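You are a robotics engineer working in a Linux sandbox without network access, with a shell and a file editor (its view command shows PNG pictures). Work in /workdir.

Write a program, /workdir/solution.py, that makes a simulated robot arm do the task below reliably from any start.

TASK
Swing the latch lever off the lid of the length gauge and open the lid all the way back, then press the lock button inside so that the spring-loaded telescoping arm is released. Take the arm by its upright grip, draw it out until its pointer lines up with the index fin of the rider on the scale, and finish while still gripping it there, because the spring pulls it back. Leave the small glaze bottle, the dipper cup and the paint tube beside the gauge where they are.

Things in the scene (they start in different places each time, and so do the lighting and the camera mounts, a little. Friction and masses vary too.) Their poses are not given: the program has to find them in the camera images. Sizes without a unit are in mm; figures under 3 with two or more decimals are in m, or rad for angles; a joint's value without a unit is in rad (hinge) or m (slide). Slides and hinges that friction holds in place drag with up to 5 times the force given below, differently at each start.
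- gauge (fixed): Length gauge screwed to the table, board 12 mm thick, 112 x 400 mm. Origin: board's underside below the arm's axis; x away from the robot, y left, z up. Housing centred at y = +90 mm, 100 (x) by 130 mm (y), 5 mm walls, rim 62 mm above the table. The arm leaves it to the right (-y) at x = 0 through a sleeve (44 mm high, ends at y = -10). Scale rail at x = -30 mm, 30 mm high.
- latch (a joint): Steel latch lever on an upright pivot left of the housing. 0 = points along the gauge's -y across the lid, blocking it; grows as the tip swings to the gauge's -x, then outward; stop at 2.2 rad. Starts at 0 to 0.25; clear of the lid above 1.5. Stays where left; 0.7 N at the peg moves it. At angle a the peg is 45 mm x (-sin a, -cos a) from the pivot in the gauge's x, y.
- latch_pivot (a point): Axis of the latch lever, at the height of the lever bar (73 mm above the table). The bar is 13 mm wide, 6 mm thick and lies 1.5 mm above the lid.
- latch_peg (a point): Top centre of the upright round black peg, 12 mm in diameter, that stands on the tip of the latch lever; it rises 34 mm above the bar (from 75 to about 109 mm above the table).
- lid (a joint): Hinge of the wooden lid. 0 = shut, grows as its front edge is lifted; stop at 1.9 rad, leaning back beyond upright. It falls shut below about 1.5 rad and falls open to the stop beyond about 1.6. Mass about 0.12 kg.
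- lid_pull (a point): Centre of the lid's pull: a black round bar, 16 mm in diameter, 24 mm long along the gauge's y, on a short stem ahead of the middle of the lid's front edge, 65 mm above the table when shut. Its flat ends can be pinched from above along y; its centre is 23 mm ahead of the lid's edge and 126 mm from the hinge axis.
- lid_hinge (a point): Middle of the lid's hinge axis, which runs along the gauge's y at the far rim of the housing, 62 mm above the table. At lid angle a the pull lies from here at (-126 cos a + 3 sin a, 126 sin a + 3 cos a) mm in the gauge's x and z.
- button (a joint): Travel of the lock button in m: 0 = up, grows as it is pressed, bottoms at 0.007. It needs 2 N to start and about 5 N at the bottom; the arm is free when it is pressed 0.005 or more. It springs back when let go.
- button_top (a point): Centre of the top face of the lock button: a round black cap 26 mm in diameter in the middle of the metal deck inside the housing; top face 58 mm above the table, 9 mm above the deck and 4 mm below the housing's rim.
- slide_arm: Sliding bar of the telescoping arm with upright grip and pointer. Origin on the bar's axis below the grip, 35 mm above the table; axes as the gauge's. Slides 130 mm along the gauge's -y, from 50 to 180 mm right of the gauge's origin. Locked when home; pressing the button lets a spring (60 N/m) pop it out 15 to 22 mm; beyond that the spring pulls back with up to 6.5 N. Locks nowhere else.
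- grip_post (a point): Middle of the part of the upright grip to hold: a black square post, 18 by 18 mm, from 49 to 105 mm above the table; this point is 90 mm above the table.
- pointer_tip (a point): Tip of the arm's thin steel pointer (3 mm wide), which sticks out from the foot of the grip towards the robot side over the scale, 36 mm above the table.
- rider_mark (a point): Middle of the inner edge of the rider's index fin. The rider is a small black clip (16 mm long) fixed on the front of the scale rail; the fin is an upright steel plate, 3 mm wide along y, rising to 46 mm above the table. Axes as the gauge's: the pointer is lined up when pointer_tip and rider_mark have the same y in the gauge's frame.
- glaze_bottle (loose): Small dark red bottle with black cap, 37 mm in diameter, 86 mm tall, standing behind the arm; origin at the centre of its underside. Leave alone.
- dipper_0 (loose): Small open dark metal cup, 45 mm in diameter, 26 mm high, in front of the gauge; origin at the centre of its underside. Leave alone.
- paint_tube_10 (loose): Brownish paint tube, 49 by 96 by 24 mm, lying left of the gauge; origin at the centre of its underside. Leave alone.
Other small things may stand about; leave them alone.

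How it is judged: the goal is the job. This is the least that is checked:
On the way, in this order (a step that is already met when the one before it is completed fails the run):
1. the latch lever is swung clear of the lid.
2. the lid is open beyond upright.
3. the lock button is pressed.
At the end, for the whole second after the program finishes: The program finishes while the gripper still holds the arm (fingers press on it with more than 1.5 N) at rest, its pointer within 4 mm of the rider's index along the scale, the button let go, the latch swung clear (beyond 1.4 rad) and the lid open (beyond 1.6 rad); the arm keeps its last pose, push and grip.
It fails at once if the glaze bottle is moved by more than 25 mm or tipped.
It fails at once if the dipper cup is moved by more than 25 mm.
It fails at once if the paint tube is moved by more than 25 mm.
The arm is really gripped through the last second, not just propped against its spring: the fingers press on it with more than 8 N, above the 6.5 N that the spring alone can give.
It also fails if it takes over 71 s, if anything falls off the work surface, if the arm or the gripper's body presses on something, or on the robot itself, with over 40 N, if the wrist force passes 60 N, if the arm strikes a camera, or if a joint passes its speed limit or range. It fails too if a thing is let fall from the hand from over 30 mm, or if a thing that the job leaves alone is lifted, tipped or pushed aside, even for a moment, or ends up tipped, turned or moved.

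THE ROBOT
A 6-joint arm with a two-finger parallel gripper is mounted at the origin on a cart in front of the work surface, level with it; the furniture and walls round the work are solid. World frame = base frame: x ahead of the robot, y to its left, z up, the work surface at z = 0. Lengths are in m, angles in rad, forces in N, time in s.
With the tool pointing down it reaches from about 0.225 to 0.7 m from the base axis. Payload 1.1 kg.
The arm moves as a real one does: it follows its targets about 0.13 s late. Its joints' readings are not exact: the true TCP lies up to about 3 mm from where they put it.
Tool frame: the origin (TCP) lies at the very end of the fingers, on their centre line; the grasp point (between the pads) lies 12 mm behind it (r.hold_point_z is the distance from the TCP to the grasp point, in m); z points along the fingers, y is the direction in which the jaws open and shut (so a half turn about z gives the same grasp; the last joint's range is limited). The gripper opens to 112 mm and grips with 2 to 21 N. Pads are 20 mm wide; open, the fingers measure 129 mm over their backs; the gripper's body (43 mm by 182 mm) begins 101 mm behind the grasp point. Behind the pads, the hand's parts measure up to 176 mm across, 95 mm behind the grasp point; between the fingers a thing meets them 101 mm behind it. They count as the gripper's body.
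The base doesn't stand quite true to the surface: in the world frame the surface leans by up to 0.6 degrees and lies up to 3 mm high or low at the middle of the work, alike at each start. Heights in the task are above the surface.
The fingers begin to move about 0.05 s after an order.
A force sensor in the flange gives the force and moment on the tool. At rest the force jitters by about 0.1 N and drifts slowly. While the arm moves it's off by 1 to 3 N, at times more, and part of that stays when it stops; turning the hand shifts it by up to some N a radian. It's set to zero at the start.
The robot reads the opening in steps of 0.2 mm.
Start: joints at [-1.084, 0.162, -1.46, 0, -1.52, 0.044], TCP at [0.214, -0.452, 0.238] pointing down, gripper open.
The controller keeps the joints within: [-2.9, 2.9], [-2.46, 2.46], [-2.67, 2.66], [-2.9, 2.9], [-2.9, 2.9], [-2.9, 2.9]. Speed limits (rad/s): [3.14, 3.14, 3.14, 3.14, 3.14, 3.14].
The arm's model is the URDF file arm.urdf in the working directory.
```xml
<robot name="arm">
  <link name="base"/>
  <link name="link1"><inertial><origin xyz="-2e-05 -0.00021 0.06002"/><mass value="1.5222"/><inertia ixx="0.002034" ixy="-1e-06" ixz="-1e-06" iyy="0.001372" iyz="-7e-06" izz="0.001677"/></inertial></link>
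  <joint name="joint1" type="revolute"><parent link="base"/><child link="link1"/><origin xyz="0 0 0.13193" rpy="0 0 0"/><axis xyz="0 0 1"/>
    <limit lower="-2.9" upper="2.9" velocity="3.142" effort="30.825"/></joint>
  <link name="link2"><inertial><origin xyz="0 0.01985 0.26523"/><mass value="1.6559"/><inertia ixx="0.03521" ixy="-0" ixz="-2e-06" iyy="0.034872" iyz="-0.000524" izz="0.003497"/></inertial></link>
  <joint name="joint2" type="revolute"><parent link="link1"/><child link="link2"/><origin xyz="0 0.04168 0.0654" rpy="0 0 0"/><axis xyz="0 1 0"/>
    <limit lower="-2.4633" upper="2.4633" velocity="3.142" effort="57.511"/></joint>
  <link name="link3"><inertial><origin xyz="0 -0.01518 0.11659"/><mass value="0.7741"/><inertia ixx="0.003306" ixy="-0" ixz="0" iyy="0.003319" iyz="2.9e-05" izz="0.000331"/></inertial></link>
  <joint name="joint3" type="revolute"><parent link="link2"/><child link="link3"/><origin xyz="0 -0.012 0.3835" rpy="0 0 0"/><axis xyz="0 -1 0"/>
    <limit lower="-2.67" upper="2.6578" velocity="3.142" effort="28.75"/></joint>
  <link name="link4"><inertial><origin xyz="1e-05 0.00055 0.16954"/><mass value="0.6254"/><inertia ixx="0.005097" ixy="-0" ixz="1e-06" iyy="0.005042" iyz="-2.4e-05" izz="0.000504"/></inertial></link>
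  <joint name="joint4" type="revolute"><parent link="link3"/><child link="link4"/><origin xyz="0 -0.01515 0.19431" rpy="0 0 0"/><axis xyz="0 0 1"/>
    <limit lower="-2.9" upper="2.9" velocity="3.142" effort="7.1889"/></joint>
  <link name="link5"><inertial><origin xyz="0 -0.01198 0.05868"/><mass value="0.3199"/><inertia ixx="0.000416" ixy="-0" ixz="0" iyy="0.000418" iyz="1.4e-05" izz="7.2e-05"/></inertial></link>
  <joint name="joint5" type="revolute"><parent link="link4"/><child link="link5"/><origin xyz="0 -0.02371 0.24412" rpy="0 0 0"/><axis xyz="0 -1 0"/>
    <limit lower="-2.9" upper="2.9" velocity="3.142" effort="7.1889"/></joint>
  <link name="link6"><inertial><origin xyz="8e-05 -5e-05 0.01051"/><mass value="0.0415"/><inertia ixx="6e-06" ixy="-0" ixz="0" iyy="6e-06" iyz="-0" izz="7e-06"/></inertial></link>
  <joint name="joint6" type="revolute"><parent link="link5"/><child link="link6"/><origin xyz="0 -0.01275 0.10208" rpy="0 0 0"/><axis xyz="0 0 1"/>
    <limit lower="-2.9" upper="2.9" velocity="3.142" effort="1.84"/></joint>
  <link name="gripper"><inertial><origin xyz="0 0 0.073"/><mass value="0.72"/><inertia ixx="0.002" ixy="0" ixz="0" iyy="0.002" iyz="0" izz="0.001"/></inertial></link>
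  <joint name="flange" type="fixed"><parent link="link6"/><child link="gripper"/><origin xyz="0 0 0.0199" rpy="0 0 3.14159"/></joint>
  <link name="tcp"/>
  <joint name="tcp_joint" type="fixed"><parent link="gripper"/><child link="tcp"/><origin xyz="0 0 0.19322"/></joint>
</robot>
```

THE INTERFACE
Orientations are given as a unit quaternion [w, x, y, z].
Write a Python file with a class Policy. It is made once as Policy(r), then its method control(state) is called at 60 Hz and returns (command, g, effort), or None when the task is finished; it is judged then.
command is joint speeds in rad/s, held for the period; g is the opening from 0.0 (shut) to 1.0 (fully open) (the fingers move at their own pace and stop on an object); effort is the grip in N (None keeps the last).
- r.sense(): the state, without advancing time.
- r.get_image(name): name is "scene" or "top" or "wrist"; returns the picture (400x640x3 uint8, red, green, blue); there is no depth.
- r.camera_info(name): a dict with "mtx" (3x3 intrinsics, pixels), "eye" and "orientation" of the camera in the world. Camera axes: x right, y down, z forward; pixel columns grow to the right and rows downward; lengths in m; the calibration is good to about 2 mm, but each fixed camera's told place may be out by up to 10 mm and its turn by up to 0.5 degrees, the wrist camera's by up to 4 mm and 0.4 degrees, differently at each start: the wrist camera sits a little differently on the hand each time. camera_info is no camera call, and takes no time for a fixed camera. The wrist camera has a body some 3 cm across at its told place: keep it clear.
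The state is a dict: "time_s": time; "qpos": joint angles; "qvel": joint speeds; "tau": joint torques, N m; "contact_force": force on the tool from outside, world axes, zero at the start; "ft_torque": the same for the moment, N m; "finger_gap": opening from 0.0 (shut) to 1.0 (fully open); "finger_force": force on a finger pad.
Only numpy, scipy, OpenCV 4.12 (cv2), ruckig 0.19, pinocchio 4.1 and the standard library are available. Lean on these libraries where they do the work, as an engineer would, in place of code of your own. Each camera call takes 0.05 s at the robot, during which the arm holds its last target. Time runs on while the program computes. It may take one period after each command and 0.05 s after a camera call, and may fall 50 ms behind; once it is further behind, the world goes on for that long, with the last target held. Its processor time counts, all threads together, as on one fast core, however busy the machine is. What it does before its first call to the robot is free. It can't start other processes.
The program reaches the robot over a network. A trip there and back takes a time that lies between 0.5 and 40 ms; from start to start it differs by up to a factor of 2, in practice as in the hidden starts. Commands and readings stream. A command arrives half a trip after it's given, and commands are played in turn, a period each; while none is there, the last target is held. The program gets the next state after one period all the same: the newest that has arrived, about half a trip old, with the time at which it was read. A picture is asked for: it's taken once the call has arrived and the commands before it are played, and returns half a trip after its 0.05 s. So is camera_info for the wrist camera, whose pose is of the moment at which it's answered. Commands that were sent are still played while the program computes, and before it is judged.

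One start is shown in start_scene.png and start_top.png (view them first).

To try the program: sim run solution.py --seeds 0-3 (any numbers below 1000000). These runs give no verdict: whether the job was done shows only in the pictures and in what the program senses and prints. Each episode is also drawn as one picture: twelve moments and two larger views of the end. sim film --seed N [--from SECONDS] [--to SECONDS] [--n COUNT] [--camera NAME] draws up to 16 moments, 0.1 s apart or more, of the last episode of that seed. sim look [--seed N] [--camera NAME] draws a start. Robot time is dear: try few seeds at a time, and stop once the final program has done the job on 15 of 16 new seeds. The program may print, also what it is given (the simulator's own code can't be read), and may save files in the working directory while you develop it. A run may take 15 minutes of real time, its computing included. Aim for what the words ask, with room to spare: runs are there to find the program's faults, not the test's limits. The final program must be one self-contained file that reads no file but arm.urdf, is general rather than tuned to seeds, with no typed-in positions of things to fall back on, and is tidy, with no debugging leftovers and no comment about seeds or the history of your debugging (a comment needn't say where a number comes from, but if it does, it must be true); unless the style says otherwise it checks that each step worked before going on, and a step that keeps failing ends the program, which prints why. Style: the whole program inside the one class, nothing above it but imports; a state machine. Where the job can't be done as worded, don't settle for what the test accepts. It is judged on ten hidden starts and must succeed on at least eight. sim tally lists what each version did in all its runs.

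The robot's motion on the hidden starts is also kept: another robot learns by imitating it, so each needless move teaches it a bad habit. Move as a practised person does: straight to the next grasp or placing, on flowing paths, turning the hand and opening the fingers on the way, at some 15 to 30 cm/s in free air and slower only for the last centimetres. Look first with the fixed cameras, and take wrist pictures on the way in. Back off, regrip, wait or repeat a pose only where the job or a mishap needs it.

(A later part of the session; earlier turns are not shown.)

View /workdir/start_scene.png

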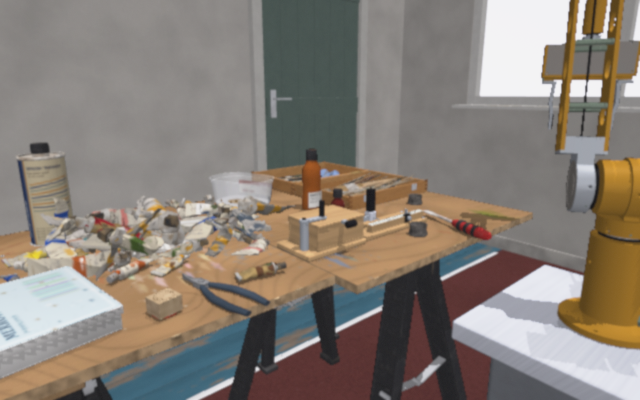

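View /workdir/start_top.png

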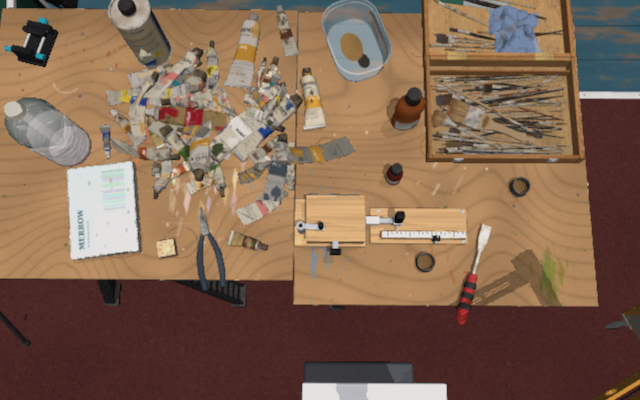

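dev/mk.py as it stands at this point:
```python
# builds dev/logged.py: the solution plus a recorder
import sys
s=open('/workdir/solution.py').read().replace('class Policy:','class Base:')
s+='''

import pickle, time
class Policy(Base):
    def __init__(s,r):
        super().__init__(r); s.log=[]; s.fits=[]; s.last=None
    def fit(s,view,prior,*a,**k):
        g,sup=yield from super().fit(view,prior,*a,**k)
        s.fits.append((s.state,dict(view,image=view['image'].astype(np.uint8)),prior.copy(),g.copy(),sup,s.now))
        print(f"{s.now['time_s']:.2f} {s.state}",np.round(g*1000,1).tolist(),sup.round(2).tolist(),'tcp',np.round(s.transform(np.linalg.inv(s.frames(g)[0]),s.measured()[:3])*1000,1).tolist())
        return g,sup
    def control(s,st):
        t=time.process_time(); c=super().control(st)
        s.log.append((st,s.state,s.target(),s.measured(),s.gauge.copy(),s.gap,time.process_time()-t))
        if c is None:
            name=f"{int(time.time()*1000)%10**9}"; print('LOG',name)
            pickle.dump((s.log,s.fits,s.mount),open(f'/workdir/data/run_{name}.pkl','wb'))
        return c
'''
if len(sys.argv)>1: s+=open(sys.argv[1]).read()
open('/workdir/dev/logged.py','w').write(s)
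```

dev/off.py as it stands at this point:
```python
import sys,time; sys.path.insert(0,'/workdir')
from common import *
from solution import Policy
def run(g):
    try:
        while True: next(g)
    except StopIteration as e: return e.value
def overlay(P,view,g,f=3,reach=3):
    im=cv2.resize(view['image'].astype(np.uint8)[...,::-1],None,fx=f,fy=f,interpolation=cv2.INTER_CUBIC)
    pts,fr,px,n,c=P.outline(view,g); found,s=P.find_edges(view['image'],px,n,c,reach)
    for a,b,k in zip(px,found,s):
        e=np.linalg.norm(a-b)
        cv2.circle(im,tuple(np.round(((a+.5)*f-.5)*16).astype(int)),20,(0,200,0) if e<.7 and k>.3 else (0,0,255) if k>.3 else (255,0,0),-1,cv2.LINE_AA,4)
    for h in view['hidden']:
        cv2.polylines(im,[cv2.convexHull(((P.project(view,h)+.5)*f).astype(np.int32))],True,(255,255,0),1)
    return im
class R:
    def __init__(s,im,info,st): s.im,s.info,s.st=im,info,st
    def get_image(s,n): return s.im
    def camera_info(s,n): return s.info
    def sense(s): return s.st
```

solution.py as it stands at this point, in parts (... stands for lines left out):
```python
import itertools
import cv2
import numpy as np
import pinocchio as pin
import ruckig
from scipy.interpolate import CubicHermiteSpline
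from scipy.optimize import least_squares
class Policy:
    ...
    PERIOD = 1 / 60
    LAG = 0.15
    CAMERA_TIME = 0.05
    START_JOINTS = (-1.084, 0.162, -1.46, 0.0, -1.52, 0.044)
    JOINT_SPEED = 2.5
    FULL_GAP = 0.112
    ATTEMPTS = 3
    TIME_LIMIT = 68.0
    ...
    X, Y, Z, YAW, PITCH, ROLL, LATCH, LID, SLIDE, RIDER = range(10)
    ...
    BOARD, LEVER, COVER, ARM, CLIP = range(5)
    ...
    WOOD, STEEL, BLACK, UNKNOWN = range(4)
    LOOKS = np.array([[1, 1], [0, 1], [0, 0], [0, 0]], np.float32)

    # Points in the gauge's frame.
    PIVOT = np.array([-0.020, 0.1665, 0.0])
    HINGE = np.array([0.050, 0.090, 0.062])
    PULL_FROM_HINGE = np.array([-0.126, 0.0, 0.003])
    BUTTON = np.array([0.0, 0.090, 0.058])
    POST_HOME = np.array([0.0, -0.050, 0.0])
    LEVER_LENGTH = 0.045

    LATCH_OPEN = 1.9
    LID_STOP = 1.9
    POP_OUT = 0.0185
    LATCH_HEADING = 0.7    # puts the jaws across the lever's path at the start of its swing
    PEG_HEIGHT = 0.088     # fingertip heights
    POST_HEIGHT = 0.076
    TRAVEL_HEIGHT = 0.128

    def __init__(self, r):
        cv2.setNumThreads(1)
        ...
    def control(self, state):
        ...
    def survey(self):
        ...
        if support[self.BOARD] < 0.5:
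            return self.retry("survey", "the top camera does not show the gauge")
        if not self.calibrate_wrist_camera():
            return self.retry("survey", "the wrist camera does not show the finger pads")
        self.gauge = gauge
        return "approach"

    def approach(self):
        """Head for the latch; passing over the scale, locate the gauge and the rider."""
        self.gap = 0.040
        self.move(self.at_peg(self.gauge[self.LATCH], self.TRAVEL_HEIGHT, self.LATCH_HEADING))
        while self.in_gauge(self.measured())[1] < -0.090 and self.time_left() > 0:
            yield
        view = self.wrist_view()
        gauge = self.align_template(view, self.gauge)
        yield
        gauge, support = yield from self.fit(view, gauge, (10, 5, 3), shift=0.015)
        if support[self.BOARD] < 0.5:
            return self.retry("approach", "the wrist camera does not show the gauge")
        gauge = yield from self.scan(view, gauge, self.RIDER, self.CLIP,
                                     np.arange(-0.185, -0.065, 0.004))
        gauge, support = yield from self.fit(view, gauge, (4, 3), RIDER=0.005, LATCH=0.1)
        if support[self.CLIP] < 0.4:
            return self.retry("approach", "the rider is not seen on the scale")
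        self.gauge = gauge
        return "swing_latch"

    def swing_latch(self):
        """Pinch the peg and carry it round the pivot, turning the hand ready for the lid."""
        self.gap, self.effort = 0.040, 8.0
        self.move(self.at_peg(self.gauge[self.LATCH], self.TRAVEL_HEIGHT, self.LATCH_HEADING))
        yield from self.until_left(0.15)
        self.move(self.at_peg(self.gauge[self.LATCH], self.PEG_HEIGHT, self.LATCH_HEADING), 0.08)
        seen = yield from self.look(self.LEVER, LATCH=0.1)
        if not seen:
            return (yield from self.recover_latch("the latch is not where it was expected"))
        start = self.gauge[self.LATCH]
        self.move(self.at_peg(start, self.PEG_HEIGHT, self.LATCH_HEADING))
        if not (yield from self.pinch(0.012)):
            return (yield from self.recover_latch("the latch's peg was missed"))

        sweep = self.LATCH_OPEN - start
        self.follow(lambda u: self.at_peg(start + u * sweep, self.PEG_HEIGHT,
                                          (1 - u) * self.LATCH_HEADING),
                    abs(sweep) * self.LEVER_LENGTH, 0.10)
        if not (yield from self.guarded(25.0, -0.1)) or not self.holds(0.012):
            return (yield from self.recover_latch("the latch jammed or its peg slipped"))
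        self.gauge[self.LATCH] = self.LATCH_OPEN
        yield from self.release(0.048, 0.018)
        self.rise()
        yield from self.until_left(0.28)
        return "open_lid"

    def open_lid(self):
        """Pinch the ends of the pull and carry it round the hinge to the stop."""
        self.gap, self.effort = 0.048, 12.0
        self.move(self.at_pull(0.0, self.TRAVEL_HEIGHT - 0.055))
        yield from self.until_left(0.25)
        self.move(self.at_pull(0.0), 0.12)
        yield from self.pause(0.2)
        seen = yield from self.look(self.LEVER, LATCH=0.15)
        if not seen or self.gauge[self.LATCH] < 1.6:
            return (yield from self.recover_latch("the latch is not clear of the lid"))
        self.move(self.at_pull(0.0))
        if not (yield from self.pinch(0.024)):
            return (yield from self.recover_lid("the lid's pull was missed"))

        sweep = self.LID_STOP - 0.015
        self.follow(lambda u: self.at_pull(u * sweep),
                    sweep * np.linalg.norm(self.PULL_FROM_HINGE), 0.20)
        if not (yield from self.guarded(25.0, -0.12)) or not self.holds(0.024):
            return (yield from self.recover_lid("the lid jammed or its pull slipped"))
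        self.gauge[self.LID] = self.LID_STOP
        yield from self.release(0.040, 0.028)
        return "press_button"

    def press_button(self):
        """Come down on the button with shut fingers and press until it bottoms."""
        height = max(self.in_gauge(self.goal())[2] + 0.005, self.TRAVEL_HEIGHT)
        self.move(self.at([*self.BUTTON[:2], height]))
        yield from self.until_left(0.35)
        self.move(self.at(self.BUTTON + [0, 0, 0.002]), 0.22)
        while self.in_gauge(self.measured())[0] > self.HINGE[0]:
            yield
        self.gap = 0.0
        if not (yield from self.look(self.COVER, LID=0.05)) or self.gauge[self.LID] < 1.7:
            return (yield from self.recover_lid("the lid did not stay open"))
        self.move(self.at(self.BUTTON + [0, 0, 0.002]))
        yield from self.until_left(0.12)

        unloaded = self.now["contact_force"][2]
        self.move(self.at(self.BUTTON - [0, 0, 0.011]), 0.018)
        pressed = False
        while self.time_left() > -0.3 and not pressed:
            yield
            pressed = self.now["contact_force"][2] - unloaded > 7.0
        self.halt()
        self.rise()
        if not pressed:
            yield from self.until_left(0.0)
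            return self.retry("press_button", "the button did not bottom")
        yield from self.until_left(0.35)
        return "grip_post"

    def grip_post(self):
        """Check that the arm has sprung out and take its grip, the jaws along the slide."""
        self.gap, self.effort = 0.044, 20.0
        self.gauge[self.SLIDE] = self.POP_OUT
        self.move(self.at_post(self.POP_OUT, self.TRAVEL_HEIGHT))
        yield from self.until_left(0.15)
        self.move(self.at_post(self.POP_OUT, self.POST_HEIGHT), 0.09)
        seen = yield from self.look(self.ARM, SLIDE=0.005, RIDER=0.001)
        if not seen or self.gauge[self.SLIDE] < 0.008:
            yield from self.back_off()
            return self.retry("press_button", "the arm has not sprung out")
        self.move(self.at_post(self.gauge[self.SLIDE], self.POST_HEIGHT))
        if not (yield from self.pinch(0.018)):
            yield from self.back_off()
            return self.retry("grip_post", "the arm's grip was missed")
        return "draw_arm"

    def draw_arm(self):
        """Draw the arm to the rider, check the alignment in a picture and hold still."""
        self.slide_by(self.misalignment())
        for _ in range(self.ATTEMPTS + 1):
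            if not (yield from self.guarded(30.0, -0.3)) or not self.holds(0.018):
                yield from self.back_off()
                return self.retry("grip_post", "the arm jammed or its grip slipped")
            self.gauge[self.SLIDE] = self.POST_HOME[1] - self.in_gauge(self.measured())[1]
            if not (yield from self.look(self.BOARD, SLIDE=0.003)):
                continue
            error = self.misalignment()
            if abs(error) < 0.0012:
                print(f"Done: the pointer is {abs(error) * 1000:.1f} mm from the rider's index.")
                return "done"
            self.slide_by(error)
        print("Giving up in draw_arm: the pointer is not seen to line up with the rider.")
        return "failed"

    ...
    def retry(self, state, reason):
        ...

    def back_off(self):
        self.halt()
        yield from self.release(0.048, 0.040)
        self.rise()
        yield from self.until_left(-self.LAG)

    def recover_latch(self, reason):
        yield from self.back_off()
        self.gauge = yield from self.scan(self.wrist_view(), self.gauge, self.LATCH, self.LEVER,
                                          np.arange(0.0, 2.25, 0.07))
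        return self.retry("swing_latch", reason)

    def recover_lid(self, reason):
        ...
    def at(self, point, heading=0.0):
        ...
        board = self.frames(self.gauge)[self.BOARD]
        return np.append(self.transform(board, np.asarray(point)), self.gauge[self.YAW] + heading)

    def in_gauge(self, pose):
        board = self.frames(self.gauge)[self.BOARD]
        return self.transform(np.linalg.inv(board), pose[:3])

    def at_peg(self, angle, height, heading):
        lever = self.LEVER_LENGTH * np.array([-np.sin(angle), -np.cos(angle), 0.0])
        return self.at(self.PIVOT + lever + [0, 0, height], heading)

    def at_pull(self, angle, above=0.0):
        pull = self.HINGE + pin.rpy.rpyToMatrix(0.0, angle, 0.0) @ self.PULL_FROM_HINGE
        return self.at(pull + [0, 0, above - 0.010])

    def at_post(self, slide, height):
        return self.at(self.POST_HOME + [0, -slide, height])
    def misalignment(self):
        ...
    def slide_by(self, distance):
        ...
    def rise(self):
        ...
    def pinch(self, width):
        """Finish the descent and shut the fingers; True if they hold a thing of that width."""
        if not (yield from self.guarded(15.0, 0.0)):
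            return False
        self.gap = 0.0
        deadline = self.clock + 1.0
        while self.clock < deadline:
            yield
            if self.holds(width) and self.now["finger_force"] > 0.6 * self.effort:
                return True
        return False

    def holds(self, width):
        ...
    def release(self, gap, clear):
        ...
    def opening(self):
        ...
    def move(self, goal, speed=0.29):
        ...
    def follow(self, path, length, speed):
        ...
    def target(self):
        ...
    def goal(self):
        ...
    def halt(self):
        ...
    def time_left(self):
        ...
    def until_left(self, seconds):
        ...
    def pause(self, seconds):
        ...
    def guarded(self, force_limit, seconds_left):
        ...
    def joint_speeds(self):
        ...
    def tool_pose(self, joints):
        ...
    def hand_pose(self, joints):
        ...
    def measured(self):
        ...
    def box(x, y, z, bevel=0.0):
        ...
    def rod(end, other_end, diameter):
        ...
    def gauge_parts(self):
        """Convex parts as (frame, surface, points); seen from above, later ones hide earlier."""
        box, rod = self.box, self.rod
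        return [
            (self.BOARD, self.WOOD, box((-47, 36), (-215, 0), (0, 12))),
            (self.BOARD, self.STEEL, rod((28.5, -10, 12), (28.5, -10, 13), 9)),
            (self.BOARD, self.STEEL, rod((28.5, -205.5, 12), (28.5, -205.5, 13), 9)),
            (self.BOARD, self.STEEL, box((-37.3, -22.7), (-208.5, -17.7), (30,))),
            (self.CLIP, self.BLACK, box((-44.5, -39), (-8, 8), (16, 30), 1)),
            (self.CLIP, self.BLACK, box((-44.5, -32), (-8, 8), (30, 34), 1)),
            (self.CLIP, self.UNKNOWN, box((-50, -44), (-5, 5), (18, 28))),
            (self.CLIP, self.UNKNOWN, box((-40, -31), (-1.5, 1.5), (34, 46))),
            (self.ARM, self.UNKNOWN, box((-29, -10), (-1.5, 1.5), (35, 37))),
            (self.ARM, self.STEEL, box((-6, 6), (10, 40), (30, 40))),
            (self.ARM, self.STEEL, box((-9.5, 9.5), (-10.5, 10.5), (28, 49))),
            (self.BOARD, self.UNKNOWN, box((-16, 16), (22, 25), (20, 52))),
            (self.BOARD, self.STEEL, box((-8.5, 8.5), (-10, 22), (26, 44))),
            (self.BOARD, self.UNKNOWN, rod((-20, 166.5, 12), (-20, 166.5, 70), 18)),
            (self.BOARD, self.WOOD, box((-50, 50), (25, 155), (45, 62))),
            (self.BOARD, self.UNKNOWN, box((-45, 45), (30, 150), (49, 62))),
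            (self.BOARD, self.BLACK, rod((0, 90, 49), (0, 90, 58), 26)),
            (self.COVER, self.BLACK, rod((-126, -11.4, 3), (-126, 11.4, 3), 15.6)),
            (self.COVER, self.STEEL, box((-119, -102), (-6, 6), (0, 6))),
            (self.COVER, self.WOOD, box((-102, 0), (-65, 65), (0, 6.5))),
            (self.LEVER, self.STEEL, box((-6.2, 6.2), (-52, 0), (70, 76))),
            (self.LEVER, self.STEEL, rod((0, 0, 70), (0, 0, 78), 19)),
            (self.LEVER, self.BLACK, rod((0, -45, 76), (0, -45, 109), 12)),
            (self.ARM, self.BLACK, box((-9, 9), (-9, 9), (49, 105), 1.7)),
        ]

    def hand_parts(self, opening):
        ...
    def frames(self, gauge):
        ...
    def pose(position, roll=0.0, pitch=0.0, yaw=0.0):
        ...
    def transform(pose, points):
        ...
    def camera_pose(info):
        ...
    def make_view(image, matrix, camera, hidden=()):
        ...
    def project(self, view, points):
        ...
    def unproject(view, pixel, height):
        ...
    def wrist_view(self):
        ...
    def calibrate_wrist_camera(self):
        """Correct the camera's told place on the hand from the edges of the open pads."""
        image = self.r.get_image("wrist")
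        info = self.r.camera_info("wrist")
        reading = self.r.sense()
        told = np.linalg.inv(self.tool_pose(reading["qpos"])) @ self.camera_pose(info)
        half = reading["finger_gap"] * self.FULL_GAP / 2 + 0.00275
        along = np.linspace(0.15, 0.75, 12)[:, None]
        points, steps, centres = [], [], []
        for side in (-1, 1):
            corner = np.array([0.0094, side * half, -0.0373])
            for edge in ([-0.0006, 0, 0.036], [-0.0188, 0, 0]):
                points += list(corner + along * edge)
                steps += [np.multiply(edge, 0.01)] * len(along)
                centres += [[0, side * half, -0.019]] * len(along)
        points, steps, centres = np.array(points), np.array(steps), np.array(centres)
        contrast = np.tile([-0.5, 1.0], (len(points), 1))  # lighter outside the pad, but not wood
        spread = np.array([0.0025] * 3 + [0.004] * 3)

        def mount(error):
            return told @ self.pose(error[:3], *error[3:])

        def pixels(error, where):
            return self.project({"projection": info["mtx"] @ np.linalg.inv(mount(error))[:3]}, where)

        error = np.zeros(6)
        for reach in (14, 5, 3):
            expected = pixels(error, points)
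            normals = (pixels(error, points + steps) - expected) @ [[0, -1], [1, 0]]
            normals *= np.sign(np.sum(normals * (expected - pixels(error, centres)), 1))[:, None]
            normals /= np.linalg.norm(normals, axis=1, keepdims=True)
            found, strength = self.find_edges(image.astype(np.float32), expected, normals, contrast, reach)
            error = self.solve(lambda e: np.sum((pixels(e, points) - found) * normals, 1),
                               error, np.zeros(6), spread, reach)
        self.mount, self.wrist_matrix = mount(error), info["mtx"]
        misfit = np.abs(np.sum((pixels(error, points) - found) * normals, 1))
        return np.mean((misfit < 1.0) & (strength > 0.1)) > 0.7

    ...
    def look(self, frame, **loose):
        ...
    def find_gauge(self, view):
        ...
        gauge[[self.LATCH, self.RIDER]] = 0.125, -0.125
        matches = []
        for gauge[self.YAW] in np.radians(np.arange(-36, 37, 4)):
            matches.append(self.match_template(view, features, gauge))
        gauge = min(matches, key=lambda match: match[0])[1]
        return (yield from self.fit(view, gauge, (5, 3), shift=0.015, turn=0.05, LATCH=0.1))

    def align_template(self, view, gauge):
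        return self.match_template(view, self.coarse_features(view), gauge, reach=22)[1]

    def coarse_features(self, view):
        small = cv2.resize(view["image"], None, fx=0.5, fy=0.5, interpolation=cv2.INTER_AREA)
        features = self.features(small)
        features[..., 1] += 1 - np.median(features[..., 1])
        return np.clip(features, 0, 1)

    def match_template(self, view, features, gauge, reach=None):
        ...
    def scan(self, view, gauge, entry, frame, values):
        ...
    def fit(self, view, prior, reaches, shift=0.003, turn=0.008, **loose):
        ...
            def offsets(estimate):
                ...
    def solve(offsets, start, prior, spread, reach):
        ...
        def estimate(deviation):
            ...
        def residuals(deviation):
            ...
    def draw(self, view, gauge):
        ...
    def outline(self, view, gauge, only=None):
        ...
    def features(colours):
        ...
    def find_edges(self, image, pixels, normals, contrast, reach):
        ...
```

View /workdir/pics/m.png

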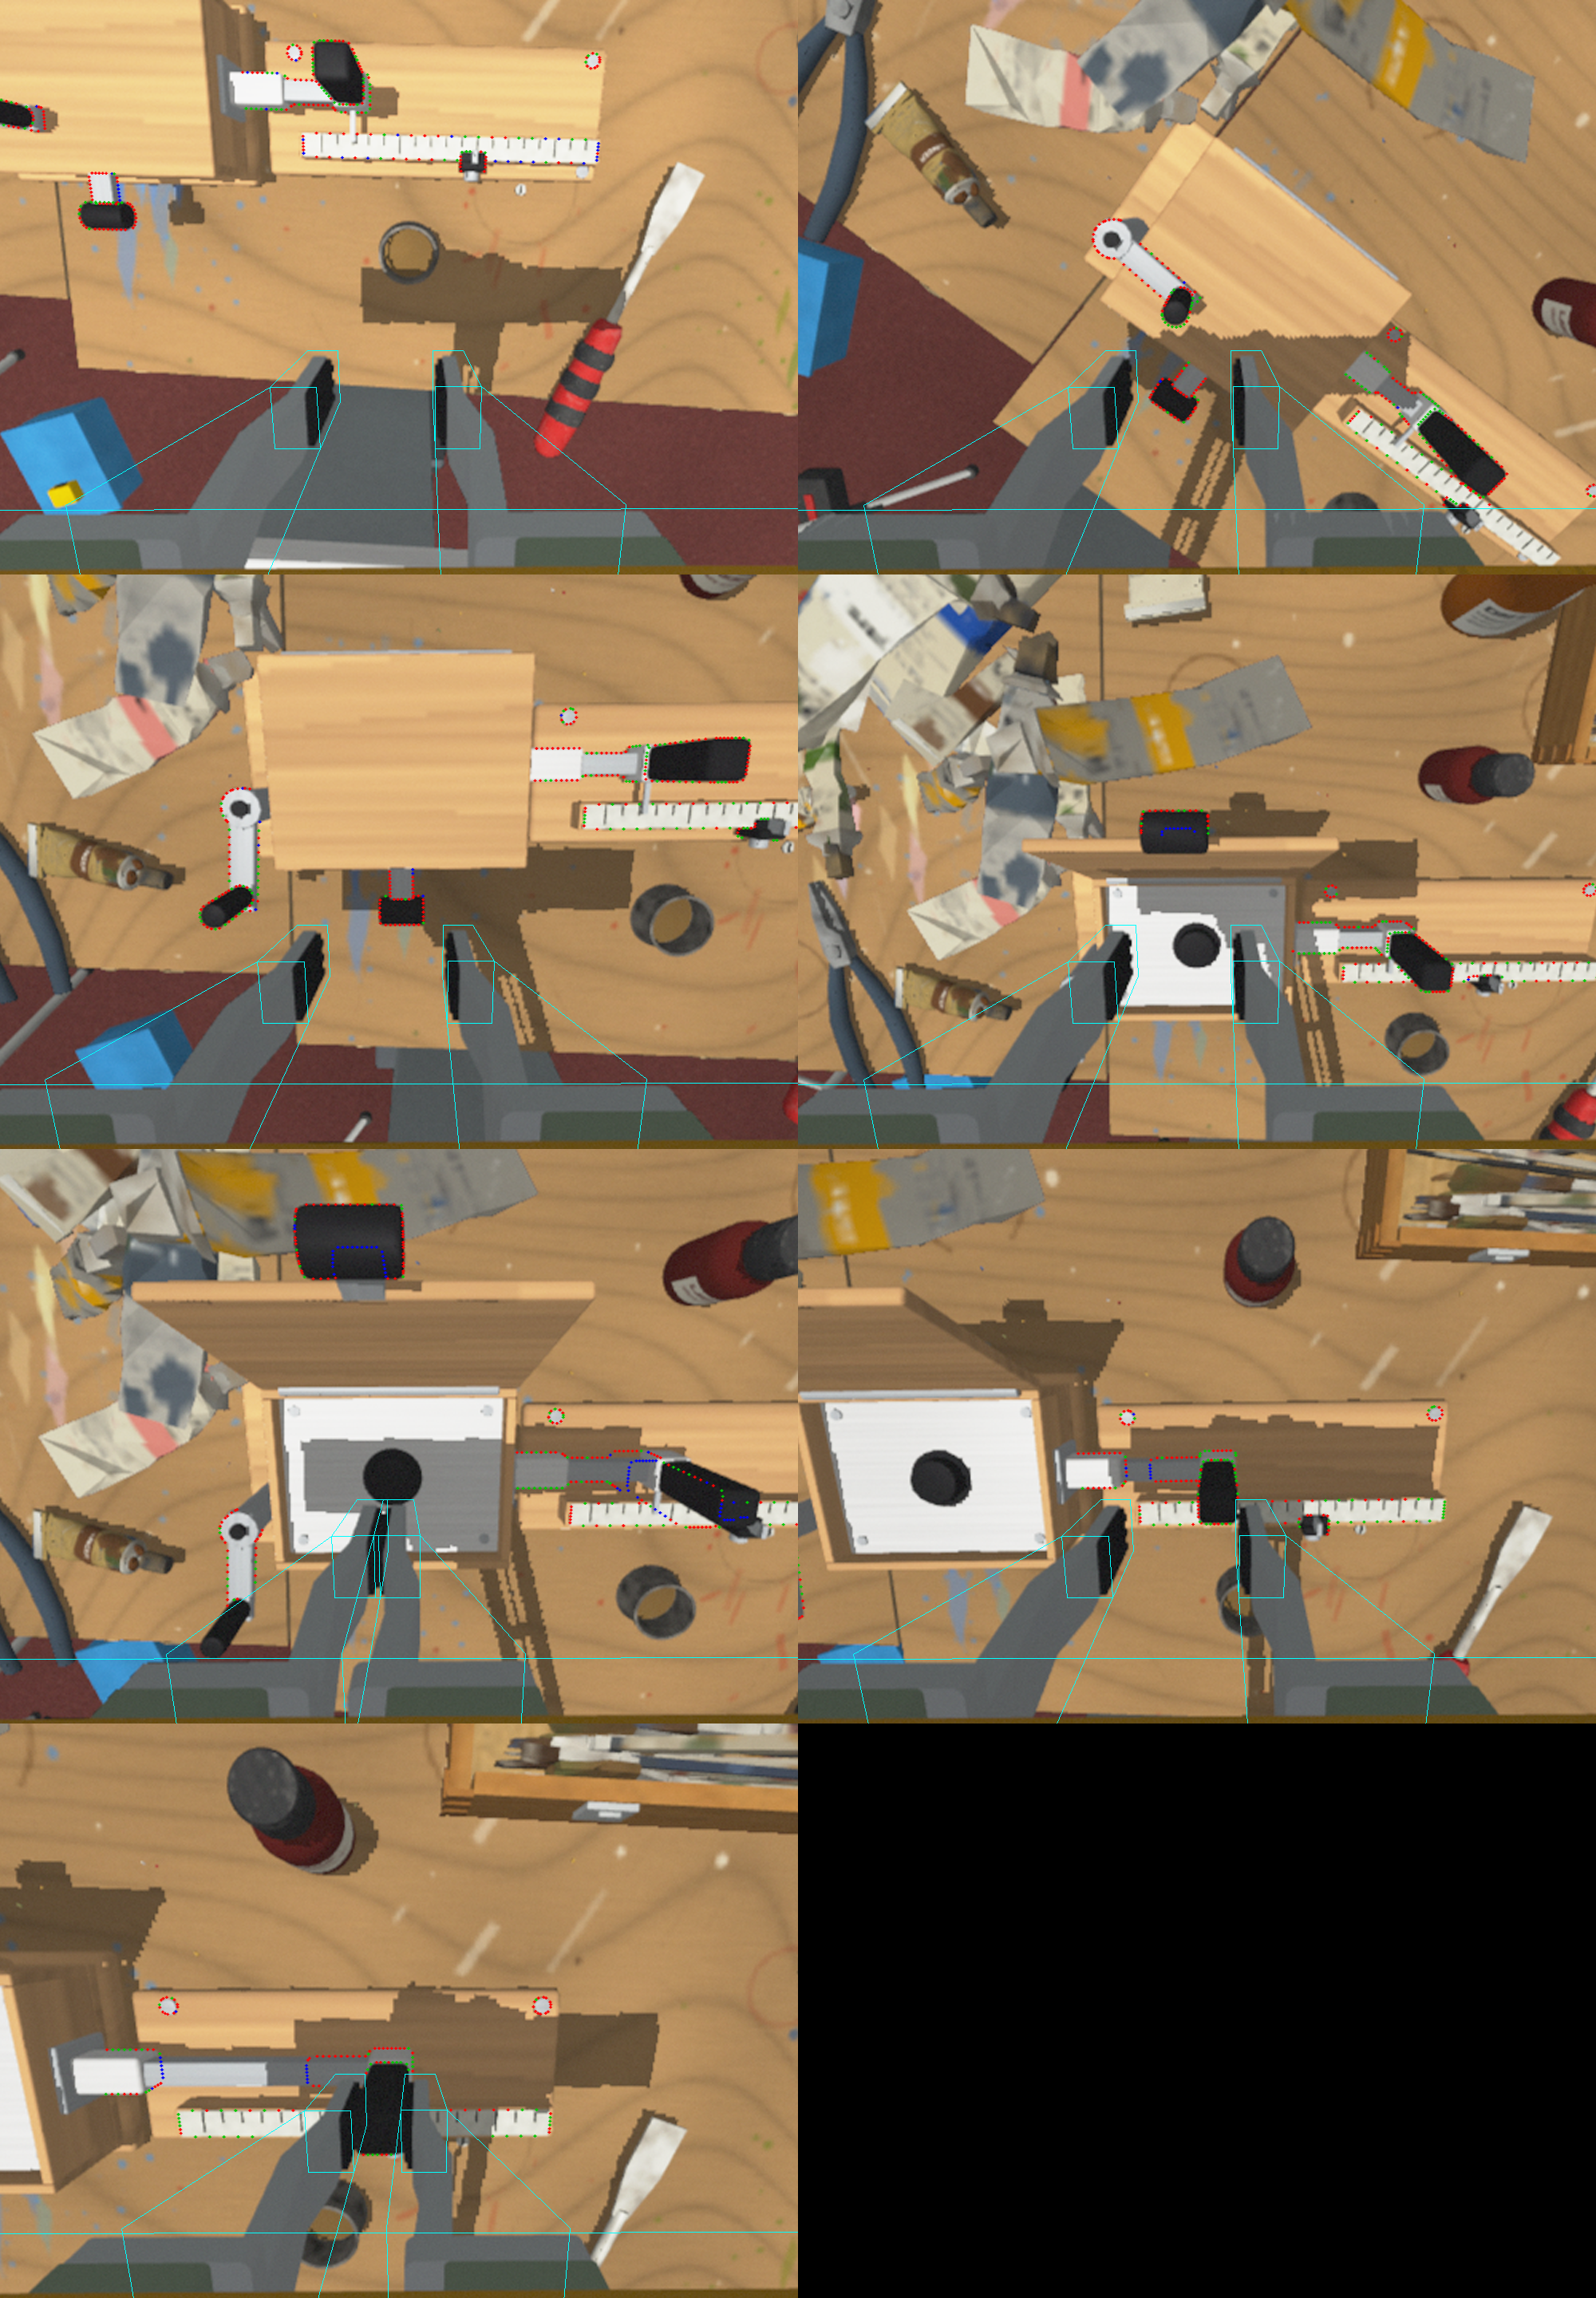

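```bash
cd /workdir; wc -l solution.py; cat > dev/j.py <<'E'
from off import *
log,fits,mount=pickle.load(open(f'data/run_{sys.argv[1]}.pkl','rb')); P=Policy(None)
qc=[]
for st,name,tg,me,g,gap,cpu in log:
    P.origin=tg; P.joint_speeds(); qc.append(P.joints.copy())
for k in range(10,len(log),6):
    st=log[k][0]
    if 4<st['time_s']<5.9 or 16.9<st['time_s']<18.2 or 11.4<st['time_s']<12.1: print(round(st['time_s'],2),((st['qpos']-qc[k-10])*1000).round(1),st['tau'].round(2),st['contact_force'].round(1),st['ft_torque'].round(2))
E
python dev/j.py 218275477
```

```text
743 solution.py
4.07 [-0.5 -0.6  0.5 -0.  -0.6 -0.3] [ 0.42 -8.97  6.01 -0.57  0.14  0.05] [-7.5 -6.6  0.7] [-0.22  0.26  0.09]
4.17 [-0.1 -0.6  0.4  0.3 -0.9 -0.1] [ 0.33 -8.96  6.   -0.61  0.15  0.03] [-7.7 -6.4  1. ] [-0.13  0.3   0.1 ]
4.27 [ 0.1 -0.8  0.2  0.1 -0.6  2.1] [  0.37 -11.02   5.47  -0.59   0.13   0.04] [-7.3 -6.5  1.7] [-0.2   0.26  0.11]
4.37 [ 0.2 -2.7 -2.4 -0.9  4.7 16.7] [  0.58 -12.35   4.34  -0.36  -0.28   0.16] [-5.9 -5.9  1.7] [-0.13 -0.    0.22]
4.47 [-2.  -2.  -1.4 -0.8  9.4 30.3] [  0.58 -12.72   4.04  -0.37  -1.15   0.04] [-2.4 -4.1 -0.8] [ 0.13 -0.63  0.08]
4.57 [-3.4  1.3  2.3 -6.3  9.7 26.5] [  1.37 -12.57   4.24  -0.16  -1.22  -0.02] [-1.3 -5.4 -1.5] [-0.11 -0.78  0.01]
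4.67 [-5.5  2.6  3.4 -9.5  6.3 24.4] [  2.89 -11.72   4.65   0.54  -0.63  -0.02] [-2.9 -8.9 -0.2] [-0.74 -0.56  0.01]
4.77 [ -8.2   3.    3.4 -12.    2.2  23.9] [  3.94 -10.76   5.2    1.02  -0.05  -0.02] [ -5.4 -11.3   2.2] [-1.28 -0.2  -0.01]
4.87 [ -9.6   3.4   3.7 -12.3  -6.2  23.6] [  3.64 -10.24   5.53   1.05   0.38  -0.03] [ -6.4 -11.1   3.7] [-1.42  0.13 -0.02]
4.97 [-11.3   2.7   2.5 -12.9 -12.8  23.6] [ 4.19 -7.53  6.92  1.15  1.55 -0.05] [ -9.9 -12.2   6.9] [-1.76  0.88 -0.05]
5.07 [-11.8  -0.5  -2.  -12.3 -16.   21.4] [ 3.24 -4.96  8.99  1.15  2.02 -0.06] [-11.9 -11.4   7.2] [-1.58  1.29 -0.03]
5.17 [-12.5  -3.8  -6.7 -10.1 -16.2   4.9] [ 1.92 -5.4   9.09  0.65  2.08 -0.05] [-13.5  -9.9   7.4] [-1.24  1.51 -0.06]
5.27 [-11.8  -6.   -9.7  -8.8 -14.7  -3.9] [ 1.65 -5.7   9.02  0.43  1.9  -0.05] [-12.1  -8.3   7.2] [-1.04  1.41 -0.04]
5.37 [ -9.8  -5.1  -8.7  -8.6 -14.4   4.2] [ 1.75 -5.75  9.02  0.41  1.81 -0.04] [-11.9  -7.6   6.8] [-1.    1.37 -0.02]
5.47 [-7.8 -2.4 -7.  -1.3 -5.2  4.7] [ 0.91 -7.78  8.59 -0.14  0.44  0.02] [-7.9 -3.6  0.4] [-0.15  0.31  0.07]
5.57 [-2.5 -0.9 -3.6 -0.3  3.6  4. ] [ 0.52 -8.34  8.21 -0.13 -0.14 -0.04] [-6.7 -3.2  0.1] [-0.1   0.22  0.04]
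5.67 [ 2.5 -0.5 -0.5  0.2 -0.5  2.5] [ -0.18 -11.59   8.59  -0.27  -0.14  -0.04] [-6.4 -2.3 -0. ] [-0.05  0.24  0.06]
5.77 [ 2.   0.8  2.2  0.2 -6.2  1.2] [  0.36 -13.37   9.06  -0.27  -0.14  -0.04] [-6.2 -2.8 -1.2] [-0.1   0.22  0.07]
5.87 [ 1.2  0.9  3.2  0.2 -6.1  0.8] [  0.01 -12.49   8.63  -0.28  -0.15  -0.04] [-6.2 -3.1 -0.4] [-0.1   0.21  0.06]
11.5 [ 1.  -1.7  1.   0.2 -1.6 -0.4] [-0.75 -8.05  5.15 -0.56  0.65  0.04] [-8.2 -2.5  3.6] [-0.1   0.54  0.06]
11.6 [ 0.9 -1.5  0.8  0.3 -1.1 -0.5] [-0.93 -8.05  5.14 -0.59  0.68  0.04] [-8.3 -2.3  4.4] [-0.03  0.57  0.05]
11.7 [ 0.9 -1.8  1.3  0.4 -2.1 -0.6] [-1.07 -7.72  4.8  -0.64  0.77  0.04] [-8.5 -2.2  6.2] [0.02 0.65 0.07]
11.8 [ 0.8 -2.1  1.6  0.4 -2.6 -0.6] [-1.14 -7.1   4.68 -0.64  0.94  0.03] [-8.7 -2.1  6.7] [0.01 0.74 0.05]
11.9 [ 0.9 -2.1  1.5  0.4 -2.6 -0.6] [-1.14 -7.13  4.68 -0.64  0.98  0.03] [-8.9 -2.2  6.5] [0.   0.76 0.07]
12.0 [ 0.9 -2.1  1.5  0.4 -2.6 -0.6] [-1.14 -7.2   4.71 -0.64  0.98  0.04] [-9.  -2.1  6.7] [-0.01  0.78  0.05]
16.93 [ 1.2 -0.7  0.4 -0.4 -0.5  0.4] [-0.57 -9.56  6.01 -0.29  0.13 -0.04] [-6.2 -4.4  0.5] [-0.22  0.21  0.04]
17.03 [ 0.3 -0.7  0.4 -0.1 -0.2  0.1] [-0.58 -9.51  5.9  -0.38  0.14 -0.04] [-6.4 -2.7  0.4] [-0.09  0.23  0.06]
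17.13 [-0.  -0.6  0.5  0.1 -0.3 -0.4] [-1.38 -9.16  6.25 -0.37  0.11 -0.06] [-6.4 -1.7  1.1] [-0.03  0.22  0.05]
17.23 [-3.1 -0.8  0.3  0.2  0.7 -3.9] [-1.63 -7.9   7.09 -0.38 -0.11 -0.1 ] [-6.1 -1.4  3.2] [0.12 0.22 0.  ]
17.33 [-3.1 -0.7  0.4  0.5  0.3 -4.2] [-1.74 -8.    7.01 -0.47 -0.13 -0.12] [-6.1 -0.4  2.7] [ 0.23  0.23 -0.01]
17.43 [-1.9 -0.6  0.7  0.9 -0.7 -3.2] [-1.99 -7.98  6.96 -0.59 -0.13 -0.12] [-6.4 -0.   2.6] [ 0.33  0.17 -0.02]
17.53 [-1.6 -0.3  1.2  1.2 -1.8 -3. ] [-2.33 -7.84  6.95 -0.72 -0.06 -0.12] [-6.4  1.3  2.5] [ 0.44  0.2  -0.01]
17.63 [-0.8 -0.5  1.1  1.3 -2.2 -2.1] [-2.25 -7.69  6.94 -0.86  0.11 -0.11] [-7.   1.9  3.9] [0.5  0.31 0.01]
17.73 [ 1.9 -1.6 -0.3  1.2 -1.7  0.9] [-2.   -7.6   6.88 -1.01  0.23 -0.08] [-7.7  1.5  4.7] [0.54 0.41 0.03]
17.83 [ 1.9 -1.8 -0.6  1.2 -1.6  1.1] [-2.28 -7.47  6.89 -1.06  0.27 -0.05] [-7.7  1.7  5.1] [0.54 0.42 0.05]
17.93 [ 0.7 -1.4  0.   1.2 -1.8 -0.2] [-2.46 -7.42  6.92 -1.07  0.26 -0.07] [-7.4  1.7  5.3] [0.53 0.4  0.03]
18.03 [ 0.5 -1.3  0.2  1.2 -1.9 -0.6] [-2.51 -7.42  6.94 -1.07  0.28 -0.08] [-7.4  1.5  5.3] [0.53 0.4  0.01]
```

```bash
cd /workdir; python - <<'E'
s=open('solution.py').read()
def rep(a,b,n=1):
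    global s
    assert s.count(a)>=1,a
    s=s.replace(a,b)
i=s.index('    def approach(self):'); j=s.index('    def draw_arm(self):')
s=s[:i]+'''    def approach(self):
        """Head for the latch; passing over the scale, locate the gauge and the rider."""
        self.gap = 0.036
        self.move(self.at_peg(self.gauge[self.LATCH], self.TRAVEL_HEIGHT))
        while self.hand_in_gauge()[1] < -0.080 and self.time_left() > 0:
            yield
        view = self.wrist_view()
        gauge = self.match_template(view, self.coarse_features(view), self.gauge, reach=22)[1]
        yield
        gauge, support = yield from self.fit(view, gauge, (10, 5, 3), shift=0.015)
        if support[self.BOARD] < 0.5:
            return (yield from self.recover_view("the wrist camera does not show the gauge"))
        gauge = yield from self.scan(view, gauge, self.RIDER, self.CLIP,
                                     np.arange(-0.185, -0.065, 0.004))
        gauge, support = yield from self.fit(view, gauge, (4, 3), RIDER=0.005, LATCH=0.1)
        if support[self.CLIP] < 0.4:
            return (yield from self.recover_view("the rider is not seen on the scale"))
        self.gauge = gauge
        return "swing_latch"

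    def swing_latch(self):
        """Pinch the peg and carry it round the pivot, turning the hand with the lever."""
        self.gap, self.effort = 0.036, 7.0
        self.move(self.at_peg(self.gauge[self.LATCH], self.TRAVEL_HEIGHT))
        yield from self.until_left(0.15)
        self.move(self.at_peg(self.gauge[self.LATCH], self.PEG_HEIGHT), 0.08)
        if not (yield from self.look(self.LEVER, LATCH=0.1)):
            return (yield from self.recover_latch("the latch is not where it was expected"))
        start = self.gauge[self.LATCH]
        self.move(self.at_peg(start, self.PEG_HEIGHT))
        if not (yield from self.pinch(self.PEG_WIDTH)):
            return (yield from self.recover_latch("the latch's peg was missed"))

        sweep = self.LATCH_OPEN - start
        self.follow(lambda u: self.at_peg(start + u * sweep, self.PEG_HEIGHT),
                    abs(sweep) * self.LEVER_LENGTH, 0.08)
        if not (yield from self.guarded(25.0, -0.1)) or not self.holds(self.PEG_WIDTH):
            return (yield from self.recover_latch("the latch jammed or its peg slipped"))
        self.gauge[self.LATCH] = self.LATCH_OPEN
        yield from self.release(0.044, self.PEG_WIDTH + 0.001)
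        self.rise()
        yield from self.until_left(0.28)
        return "open_lid"

    def open_lid(self):
        """Pinch the ends of the pull and carry it round the hinge to the stop."""
        self.gap, self.effort = 0.044, 10.0
        grasp = self.at_pull(0.0)
        self.move(grasp + [0, 0, self.TRAVEL_HEIGHT - self.in_gauge(grasp)[2], 0])
        yield from self.until_left(0.25)
        self.move(grasp, 0.13)
        yield from self.pause(0.2)
        if not (yield from self.look(self.LEVER, LATCH=0.15)) or self.gauge[self.LATCH] < 1.6:
            return (yield from self.recover_latch("the latch is not clear of the lid"))
        self.move(self.at_pull(0.0))
        if not (yield from self.pinch(self.PULL_WIDTH)):
            return (yield from self.recover_lid("the lid's pull was missed"))

        sweep = self.LID_STOP - 0.005
        self.follow(lambda u: self.at_pull(u * sweep),
                    sweep * np.linalg.norm(self.PULL_FROM_HINGE), 0.20)
        if not (yield from self.guarded(25.0, -0.15)) or not self.holds(self.PULL_WIDTH):
            return (yield from self.recover_lid("the lid jammed or its pull slipped"))
        self.gauge[self.LID] = self.LID_STOP
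        yield from self.release(0.040, self.PULL_WIDTH + 0.001)
        return "press_button"

    def press_button(self):
        """Come down on the button with shut fingers and press until it bottoms."""
        height = max(self.in_gauge(self.goal())[2] + 0.005, self.TRAVEL_HEIGHT)
        self.move(self.at([*self.BUTTON[:2], height]))
        yield from self.until_left(0.35)
        self.move(self.at(self.BUTTON + [0, 0, 0.003]), 0.22)
        while np.linalg.norm((self.hand_in_gauge() - self.BUTTON)[:2]) > 0.020 and self.time_left() > 0:
            if self.hand_in_gauge()[0] < self.HINGE[0]:
                self.gap = 0.0
            yield
        self.gap = 0.0
        if not (yield from self.look(self.COVER, LID=0.05)) or self.gauge[self.LID] < 1.7:
            return (yield from self.recover_lid("the lid did not stay open"))
        self.move(self.at(self.BUTTON + [0, 0, 0.003]))
        yield from self.until_left(0.12)

        unloaded = self.now["contact_force"][2]
        self.move(self.at(self.BUTTON - [0, 0, 0.012]), 0.025)
        force, pressed = 0.0, False
        while self.time_left() > -0.3 and force < 15.0 and not pressed:
            yield
            force = self.now["contact_force"][2] - unloaded
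            pressed = force > 5.0 and self.BUTTON[2] - self.hand_in_gauge()[2] > 0.005
        self.halt()
        self.rise()
        if not pressed:
            yield from self.until_left(0.0)
            return self.retry("press_button", "the button did not go down")
        yield from self.until_left(0.35)
        return "grip_post"

    def grip_post(self):
        """Check that the arm has sprung out and take its grip, the jaws along the slide."""
        self.gap, self.effort = 0.042, 20.0
        self.gauge[self.SLIDE] = self.POP_OUT
        self.move(self.at_post(self.POP_OUT, self.TRAVEL_HEIGHT))
        yield from self.until_left(0.15)
        self.move(self.at_post(self.POP_OUT, self.POST_HEIGHT), 0.10)
        seen = yield from self.look(self.ARM, SLIDE=0.005, RIDER=0.001)
        if not seen or self.gauge[self.SLIDE] < 0.008:
            yield from self.back_off()
            return self.retry("press_button", "the arm has not sprung out")
        self.move(self.at_post(self.gauge[self.SLIDE], self.POST_HEIGHT))
        if not (yield from self.pinch(self.POST_WIDTH)):
            yield from self.back_off()
            return self.retry("grip_post", "the arm's grip was missed")
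        return "draw_arm"

'''+s[j:]
rep("self.holds(0.018)","self.holds(self.POST_WIDTH)")
rep("self.in_gauge(self.measured())","self.hand_in_gauge()")
rep('''    def at_peg(self, angle, height, heading):
        lever = self.LEVER_LENGTH * np.array([-np.sin(angle), -np.cos(angle), 0.0])
        return self.at(self.PIVOT + lever + [0, 0, height], heading)

    def at_pull(self, angle, above=0.0):''','''    def hand_in_gauge(self):
        return self.in_gauge(self.measured())

    def at_peg(self, angle, height):
        lever = self.LEVER_LENGTH * np.array([-np.sin(angle), -np.cos(angle), 0.0])
        return self.at(self.PIVOT + lever + [0, 0, height], self.LATCH_HEADING - angle)

    def at_pull(self, angle):''')
rep("return self.at(pull + [0, 0, above - 0.010])","return self.at(pull - [0, 0, 0.010])")
rep("    LEVER_LENGTH = 0.045\n","    LEVER_LENGTH = 0.045\n    PEG_WIDTH, PULL_WIDTH, POST_WIDTH = 0.012, 0.024, 0.018\n")
rep("LATCH_HEADING = 0.7    # puts the jaws across the lever's path at the start of its swing","LATCH_HEADING = 1.15   # with the latch shut; the jaws then push the peg along its path")
rep('''    def recover_latch(self''','''    def recover_view(self, reason):
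        self.move(self.at([-0.070, -0.060, 0.170]))
        yield from self.until_left(-self.LAG)
        return self.retry("approach", reason)

    def recover_latch(self''')
rep('''    def align_template(self, view, gauge):
        return self.match_template(view, self.coarse_features(view), gauge, reach=22)[1]

''','')
rep("self.guarded(15.0, 0.0)","self.guarded(15.0, 0.08)")
rep("-0.0373]","-0.0352]"); rep("[-0.0006, 0, 0.036]","[-0.0006, 0, 0.035]"); rep("side * half, -0.019]","side * half, -0.018]")
rep("(self.ARM, self.STEEL, box((-6, 6), (10, 40), (30, 40))),","(self.ARM, self.UNKNOWN, box((-6, 6), (10, 170), (30, 40))),")
rep("""            (self.BOARD, self.BLACK, rod((0, 90, 49), (0, 90, 58), 26)),
            (self.COVER, self.BLACK, rod((-126, -11.4, 3), (-126, 11.4, 3), 15.6)),
            (self.COVER, self.STEEL, box((-119, -102), (-6, 6), (0, 6))),
            (self.COVER, self.WOOD, box((-102, 0), (-65, 65), (0, 6.5))),
""","""            (self.COVER, self.STEEL, box((-119, -101), (-6, 6), (0, 6))),
            (self.COVER, self.WOOD, box((-102, 0), (-65, 65), (0, 6.5))),
            (self.COVER, self.BLACK, rod((-126, -11.4, 3), (-126, 11.4, 3), 15.6)),
""")
open('solution.py','w').write(s)
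E
sed -i "s/^def overlay(P,view,g,f=3,reach=3):/&\n    view=dict(view,image=view['image'].astype(np.float32))/" dev/off.py
python dev/mk.py; sim run dev/logged.py --seeds 1-3
```

```text
seed 1: ran (16.9 s, 0.23 s of it while the program computed)
  peaks (forces smoothed over 0.04 s; joint_speed as a share of its limit): {'wrist_N': 10.31, 'joint_speed': 0.63}
  printed:
    0.32 survey [531.1, -43.4, -1.0, 12.7, -1.4, 3.1, 101.2, 0.0, 0.0, -125.0] [0.92, 0.96, 1.0, 0.94, 0.17] tcp [-320.4, -401.5, 238.2]
    2.22 approach [536.9, -56.4, -2.8, 21.1, 1.4, 6.6, 101.2, 0.0, 0.0, -125.0] [0.98, 0.9, 0.94, 0.98, 0.14] tcp [-130.3, -35.4, 167.2]
    2.35 approach [536.9, -56.3, -2.7, 22.1, -0.6, 7.2, 82.3, 0.0, 0.0, -132.1] [0.99, 0.88, 0.92, 0.94, 0.67] tcp [-118.0, -12.9, 162.2]
    3.03 swing_latch [538.5, -57.1, -1.2, 21.8, 3.5, -3.2, 78.7, 0.0, 0.0, -132.1] [1.0, 1.0, 0.68, 0.92, 0.0] tcp [-31.3, 116.6, 129.6]
    6.70 open_lid [538.4, -56.7, -2.3, 21.2, -0.2, 2.1, 1795.9, 0.0, 0.0, -132.1] [0.98, 0.74, 0.64, 0.79, 0.87] tcp [-74.6, 90.2, 126.7]
    10.12 press_button [538.9, -57.3, -1.6, 20.1, 0.5, 2.3, 1795.9, 1894.8, 0.0, -132.1] [0.97, 0.4, 0.89, 0.82, 0.38] tcp [5.2, 91.5, 167.3]
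    12.74 grip_post [536.9, -55.7, -3.2, 22.4, 4.7, 1.1, 1795.9, 1894.8, 17.2, -132.7] [0.99, 0.86, 0.0, 0.98, 0.83] tcp [-0.1, -66.8, 129.6]
    14.94 draw_arm [536.0, -56.4, -3.4, 21.4, 5.3, 2.2, 1795.9, 1894.8, 80.5, -132.7] [0.98, 0.0, 0.0, 0.88, 0.0] tcp [0.6, -131.2, 76.8]
    15.58 draw_arm [536.0, -56.4, -3.2, 21.0, 5.8, 3.1, 1795.9, 1894.8, 82.4, -132.7] [0.98, 0.0, 0.0, 0.88, 0.0] tcp [0.6, -133.1, 76.8]
    Done: the pointer is 0.3 mm from the rider's index.
    LOG 218502227
seed 2: ran (16.35 s, 0.11 s of it while the program computed)
  peaks (forces smoothed over 0.04 s; joint_speed as a share of its limit): {'wrist_N': 12.02, 'joint_speed': 0.62}
  printed:
    0.20 survey [533.3, 2.7, 0.8, -33.3, -2.5, 0.1, 15.8, 0.0, 0.0, -125.0] [0.91, 0.89, 1.0, 0.93, 0.0] tcp [-302.0, -462.6, 235.5]
    2.28 approach [524.4, 1.0, -2.0, -24.9, -5.1, 1.2, 15.8, 0.0, 0.0, -125.0] [0.96, 0.93, 0.62, 0.73, 0.2] tcp [-97.1, -48.0, 164.2]
    2.42 approach [524.4, 1.0, -2.2, -24.6, -6.4, -0.8, 10.0, 0.0, 0.0, -131.8] [0.95, 0.95, 0.71, 0.69, 0.81] tcp [-86.1, -25.4, 159.8]
    3.07 swing_latch [525.6, 0.0, -1.0, -26.5, -0.4, -4.2, 9.1, 0.0, 0.0, -131.8] [1.0, 0.95, 0.54, 0.0, 0.0] tcp [-28.1, 115.9, 129.2]
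    6.77 open_lid [525.1, -1.0, -1.8, -27.1, -3.3, -0.4, 1743.7, 0.0, 0.0, -131.8] [0.99, 0.88, 0.67, 0.81, 0.75] tcp [-74.0, 91.7, 126.1]
    10.18 press_button [524.6, -1.3, -1.7, -29.0, 0.2, -0.9, 1743.7, 1895.3, 0.0, -131.8] [0.99, 1.0, 0.98, 0.81, 0.75] tcp [5.6, 90.5, 168.2]
    12.83 grip_post [523.3, -1.6, -3.4, -27.8, 4.8, -2.9, 1743.7, 1895.3, 17.6, -131.9] [1.0, 0.99, 0.0, 1.0, 0.83] tcp [-0.4, -64.7, 129.5]
    15.03 draw_arm [523.0, -0.3, -3.2, -29.7, 5.3, -1.6, 1743.7, 1895.3, 82.0, -131.9] [0.92, 0.0, 0.0, 0.88, 0.0] tcp [0.3, -132.6, 76.1]
    Done: the pointer is 0.2 mm from the rider's index.
    LOG 218504717
seed 3: ran (16.22 s, 0.09 s of it while the program computed)
  peaks (forces smoothed over 0.04 s; joint_speed as a share of its limit): {'wrist_N': 11.74, 'joint_speed': 0.63}
  printed:
    0.18 survey [504.2, -50.5, 0.8, -86.2, -1.5, -1.6, 4.0, 0.0, 0.0, -125.0] [0.86, 0.92, 0.96, 1.0, 0.0] tcp [-252.9, -422.9, 234.4]
    2.10 approach [501.9, -42.6, -2.6, -84.0, -1.3, 6.7, 4.0, 0.0, 0.0, -125.0] [0.97, 0.92, 0.92, 0.83, 0.07] tcp [-91.6, -53.6, 166.2]
    2.23 approach [501.9, -42.5, -2.7, -83.7, -1.0, 8.4, 4.5, 0.0, 0.0, -141.3] [0.98, 0.92, 0.92, 0.84, 1.0] tcp [-82.4, -29.7, 161.1]
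    2.87 swing_latch [503.1, -43.0, -1.2, -84.9, 3.2, 1.7, 0.8, 0.0, 0.0, -141.3] [1.0, 0.94, 0.64, 0.0, 0.0] tcp [-26.8, 115.5, 129.2]
    6.56 open_lid [503.0, -42.4, -2.3, -87.5, -0.4, 5.2, 1875.6, 0.0, 0.0, -141.3] [1.0, 0.82, 0.89, 0.8, 0.87] tcp [-74.7, 90.2, 126.8]
    9.97 press_button [503.4, -43.2, -2.0, -83.7, 1.8, 4.6, 1875.6, 1896.2, 0.0, -141.3] [0.96, 0.9, 1.0, 0.91, 0.5] tcp [4.8, 91.0, 167.9]
    12.62 grip_post [501.6, -43.2, -3.2, -81.7, 7.7, 1.8, 1875.6, 1896.2, 17.2, -141.5] [0.94, 0.95, 0.0, 1.0, 0.85] tcp [-1.1, -64.8, 128.9]
    14.91 draw_arm [501.1, -42.3, -2.8, -83.5, 7.4, 3.2, 1875.6, 1896.2, 90.6, -141.5] [0.91, 0.0, 0.0, 0.91, 0.0] tcp [0.4, -141.1, 76.3]
    Done: the pointer is 0.9 mm from the rider's index.
    LOG 218500879
seed 1 drawn, picture: /workdir/pics/film_7_1.png
seed 2 drawn, picture: /workdir/pics/film_7_2.png
seed 3 drawn, picture: /workdir/pics/film_7_3.png
3 run
```

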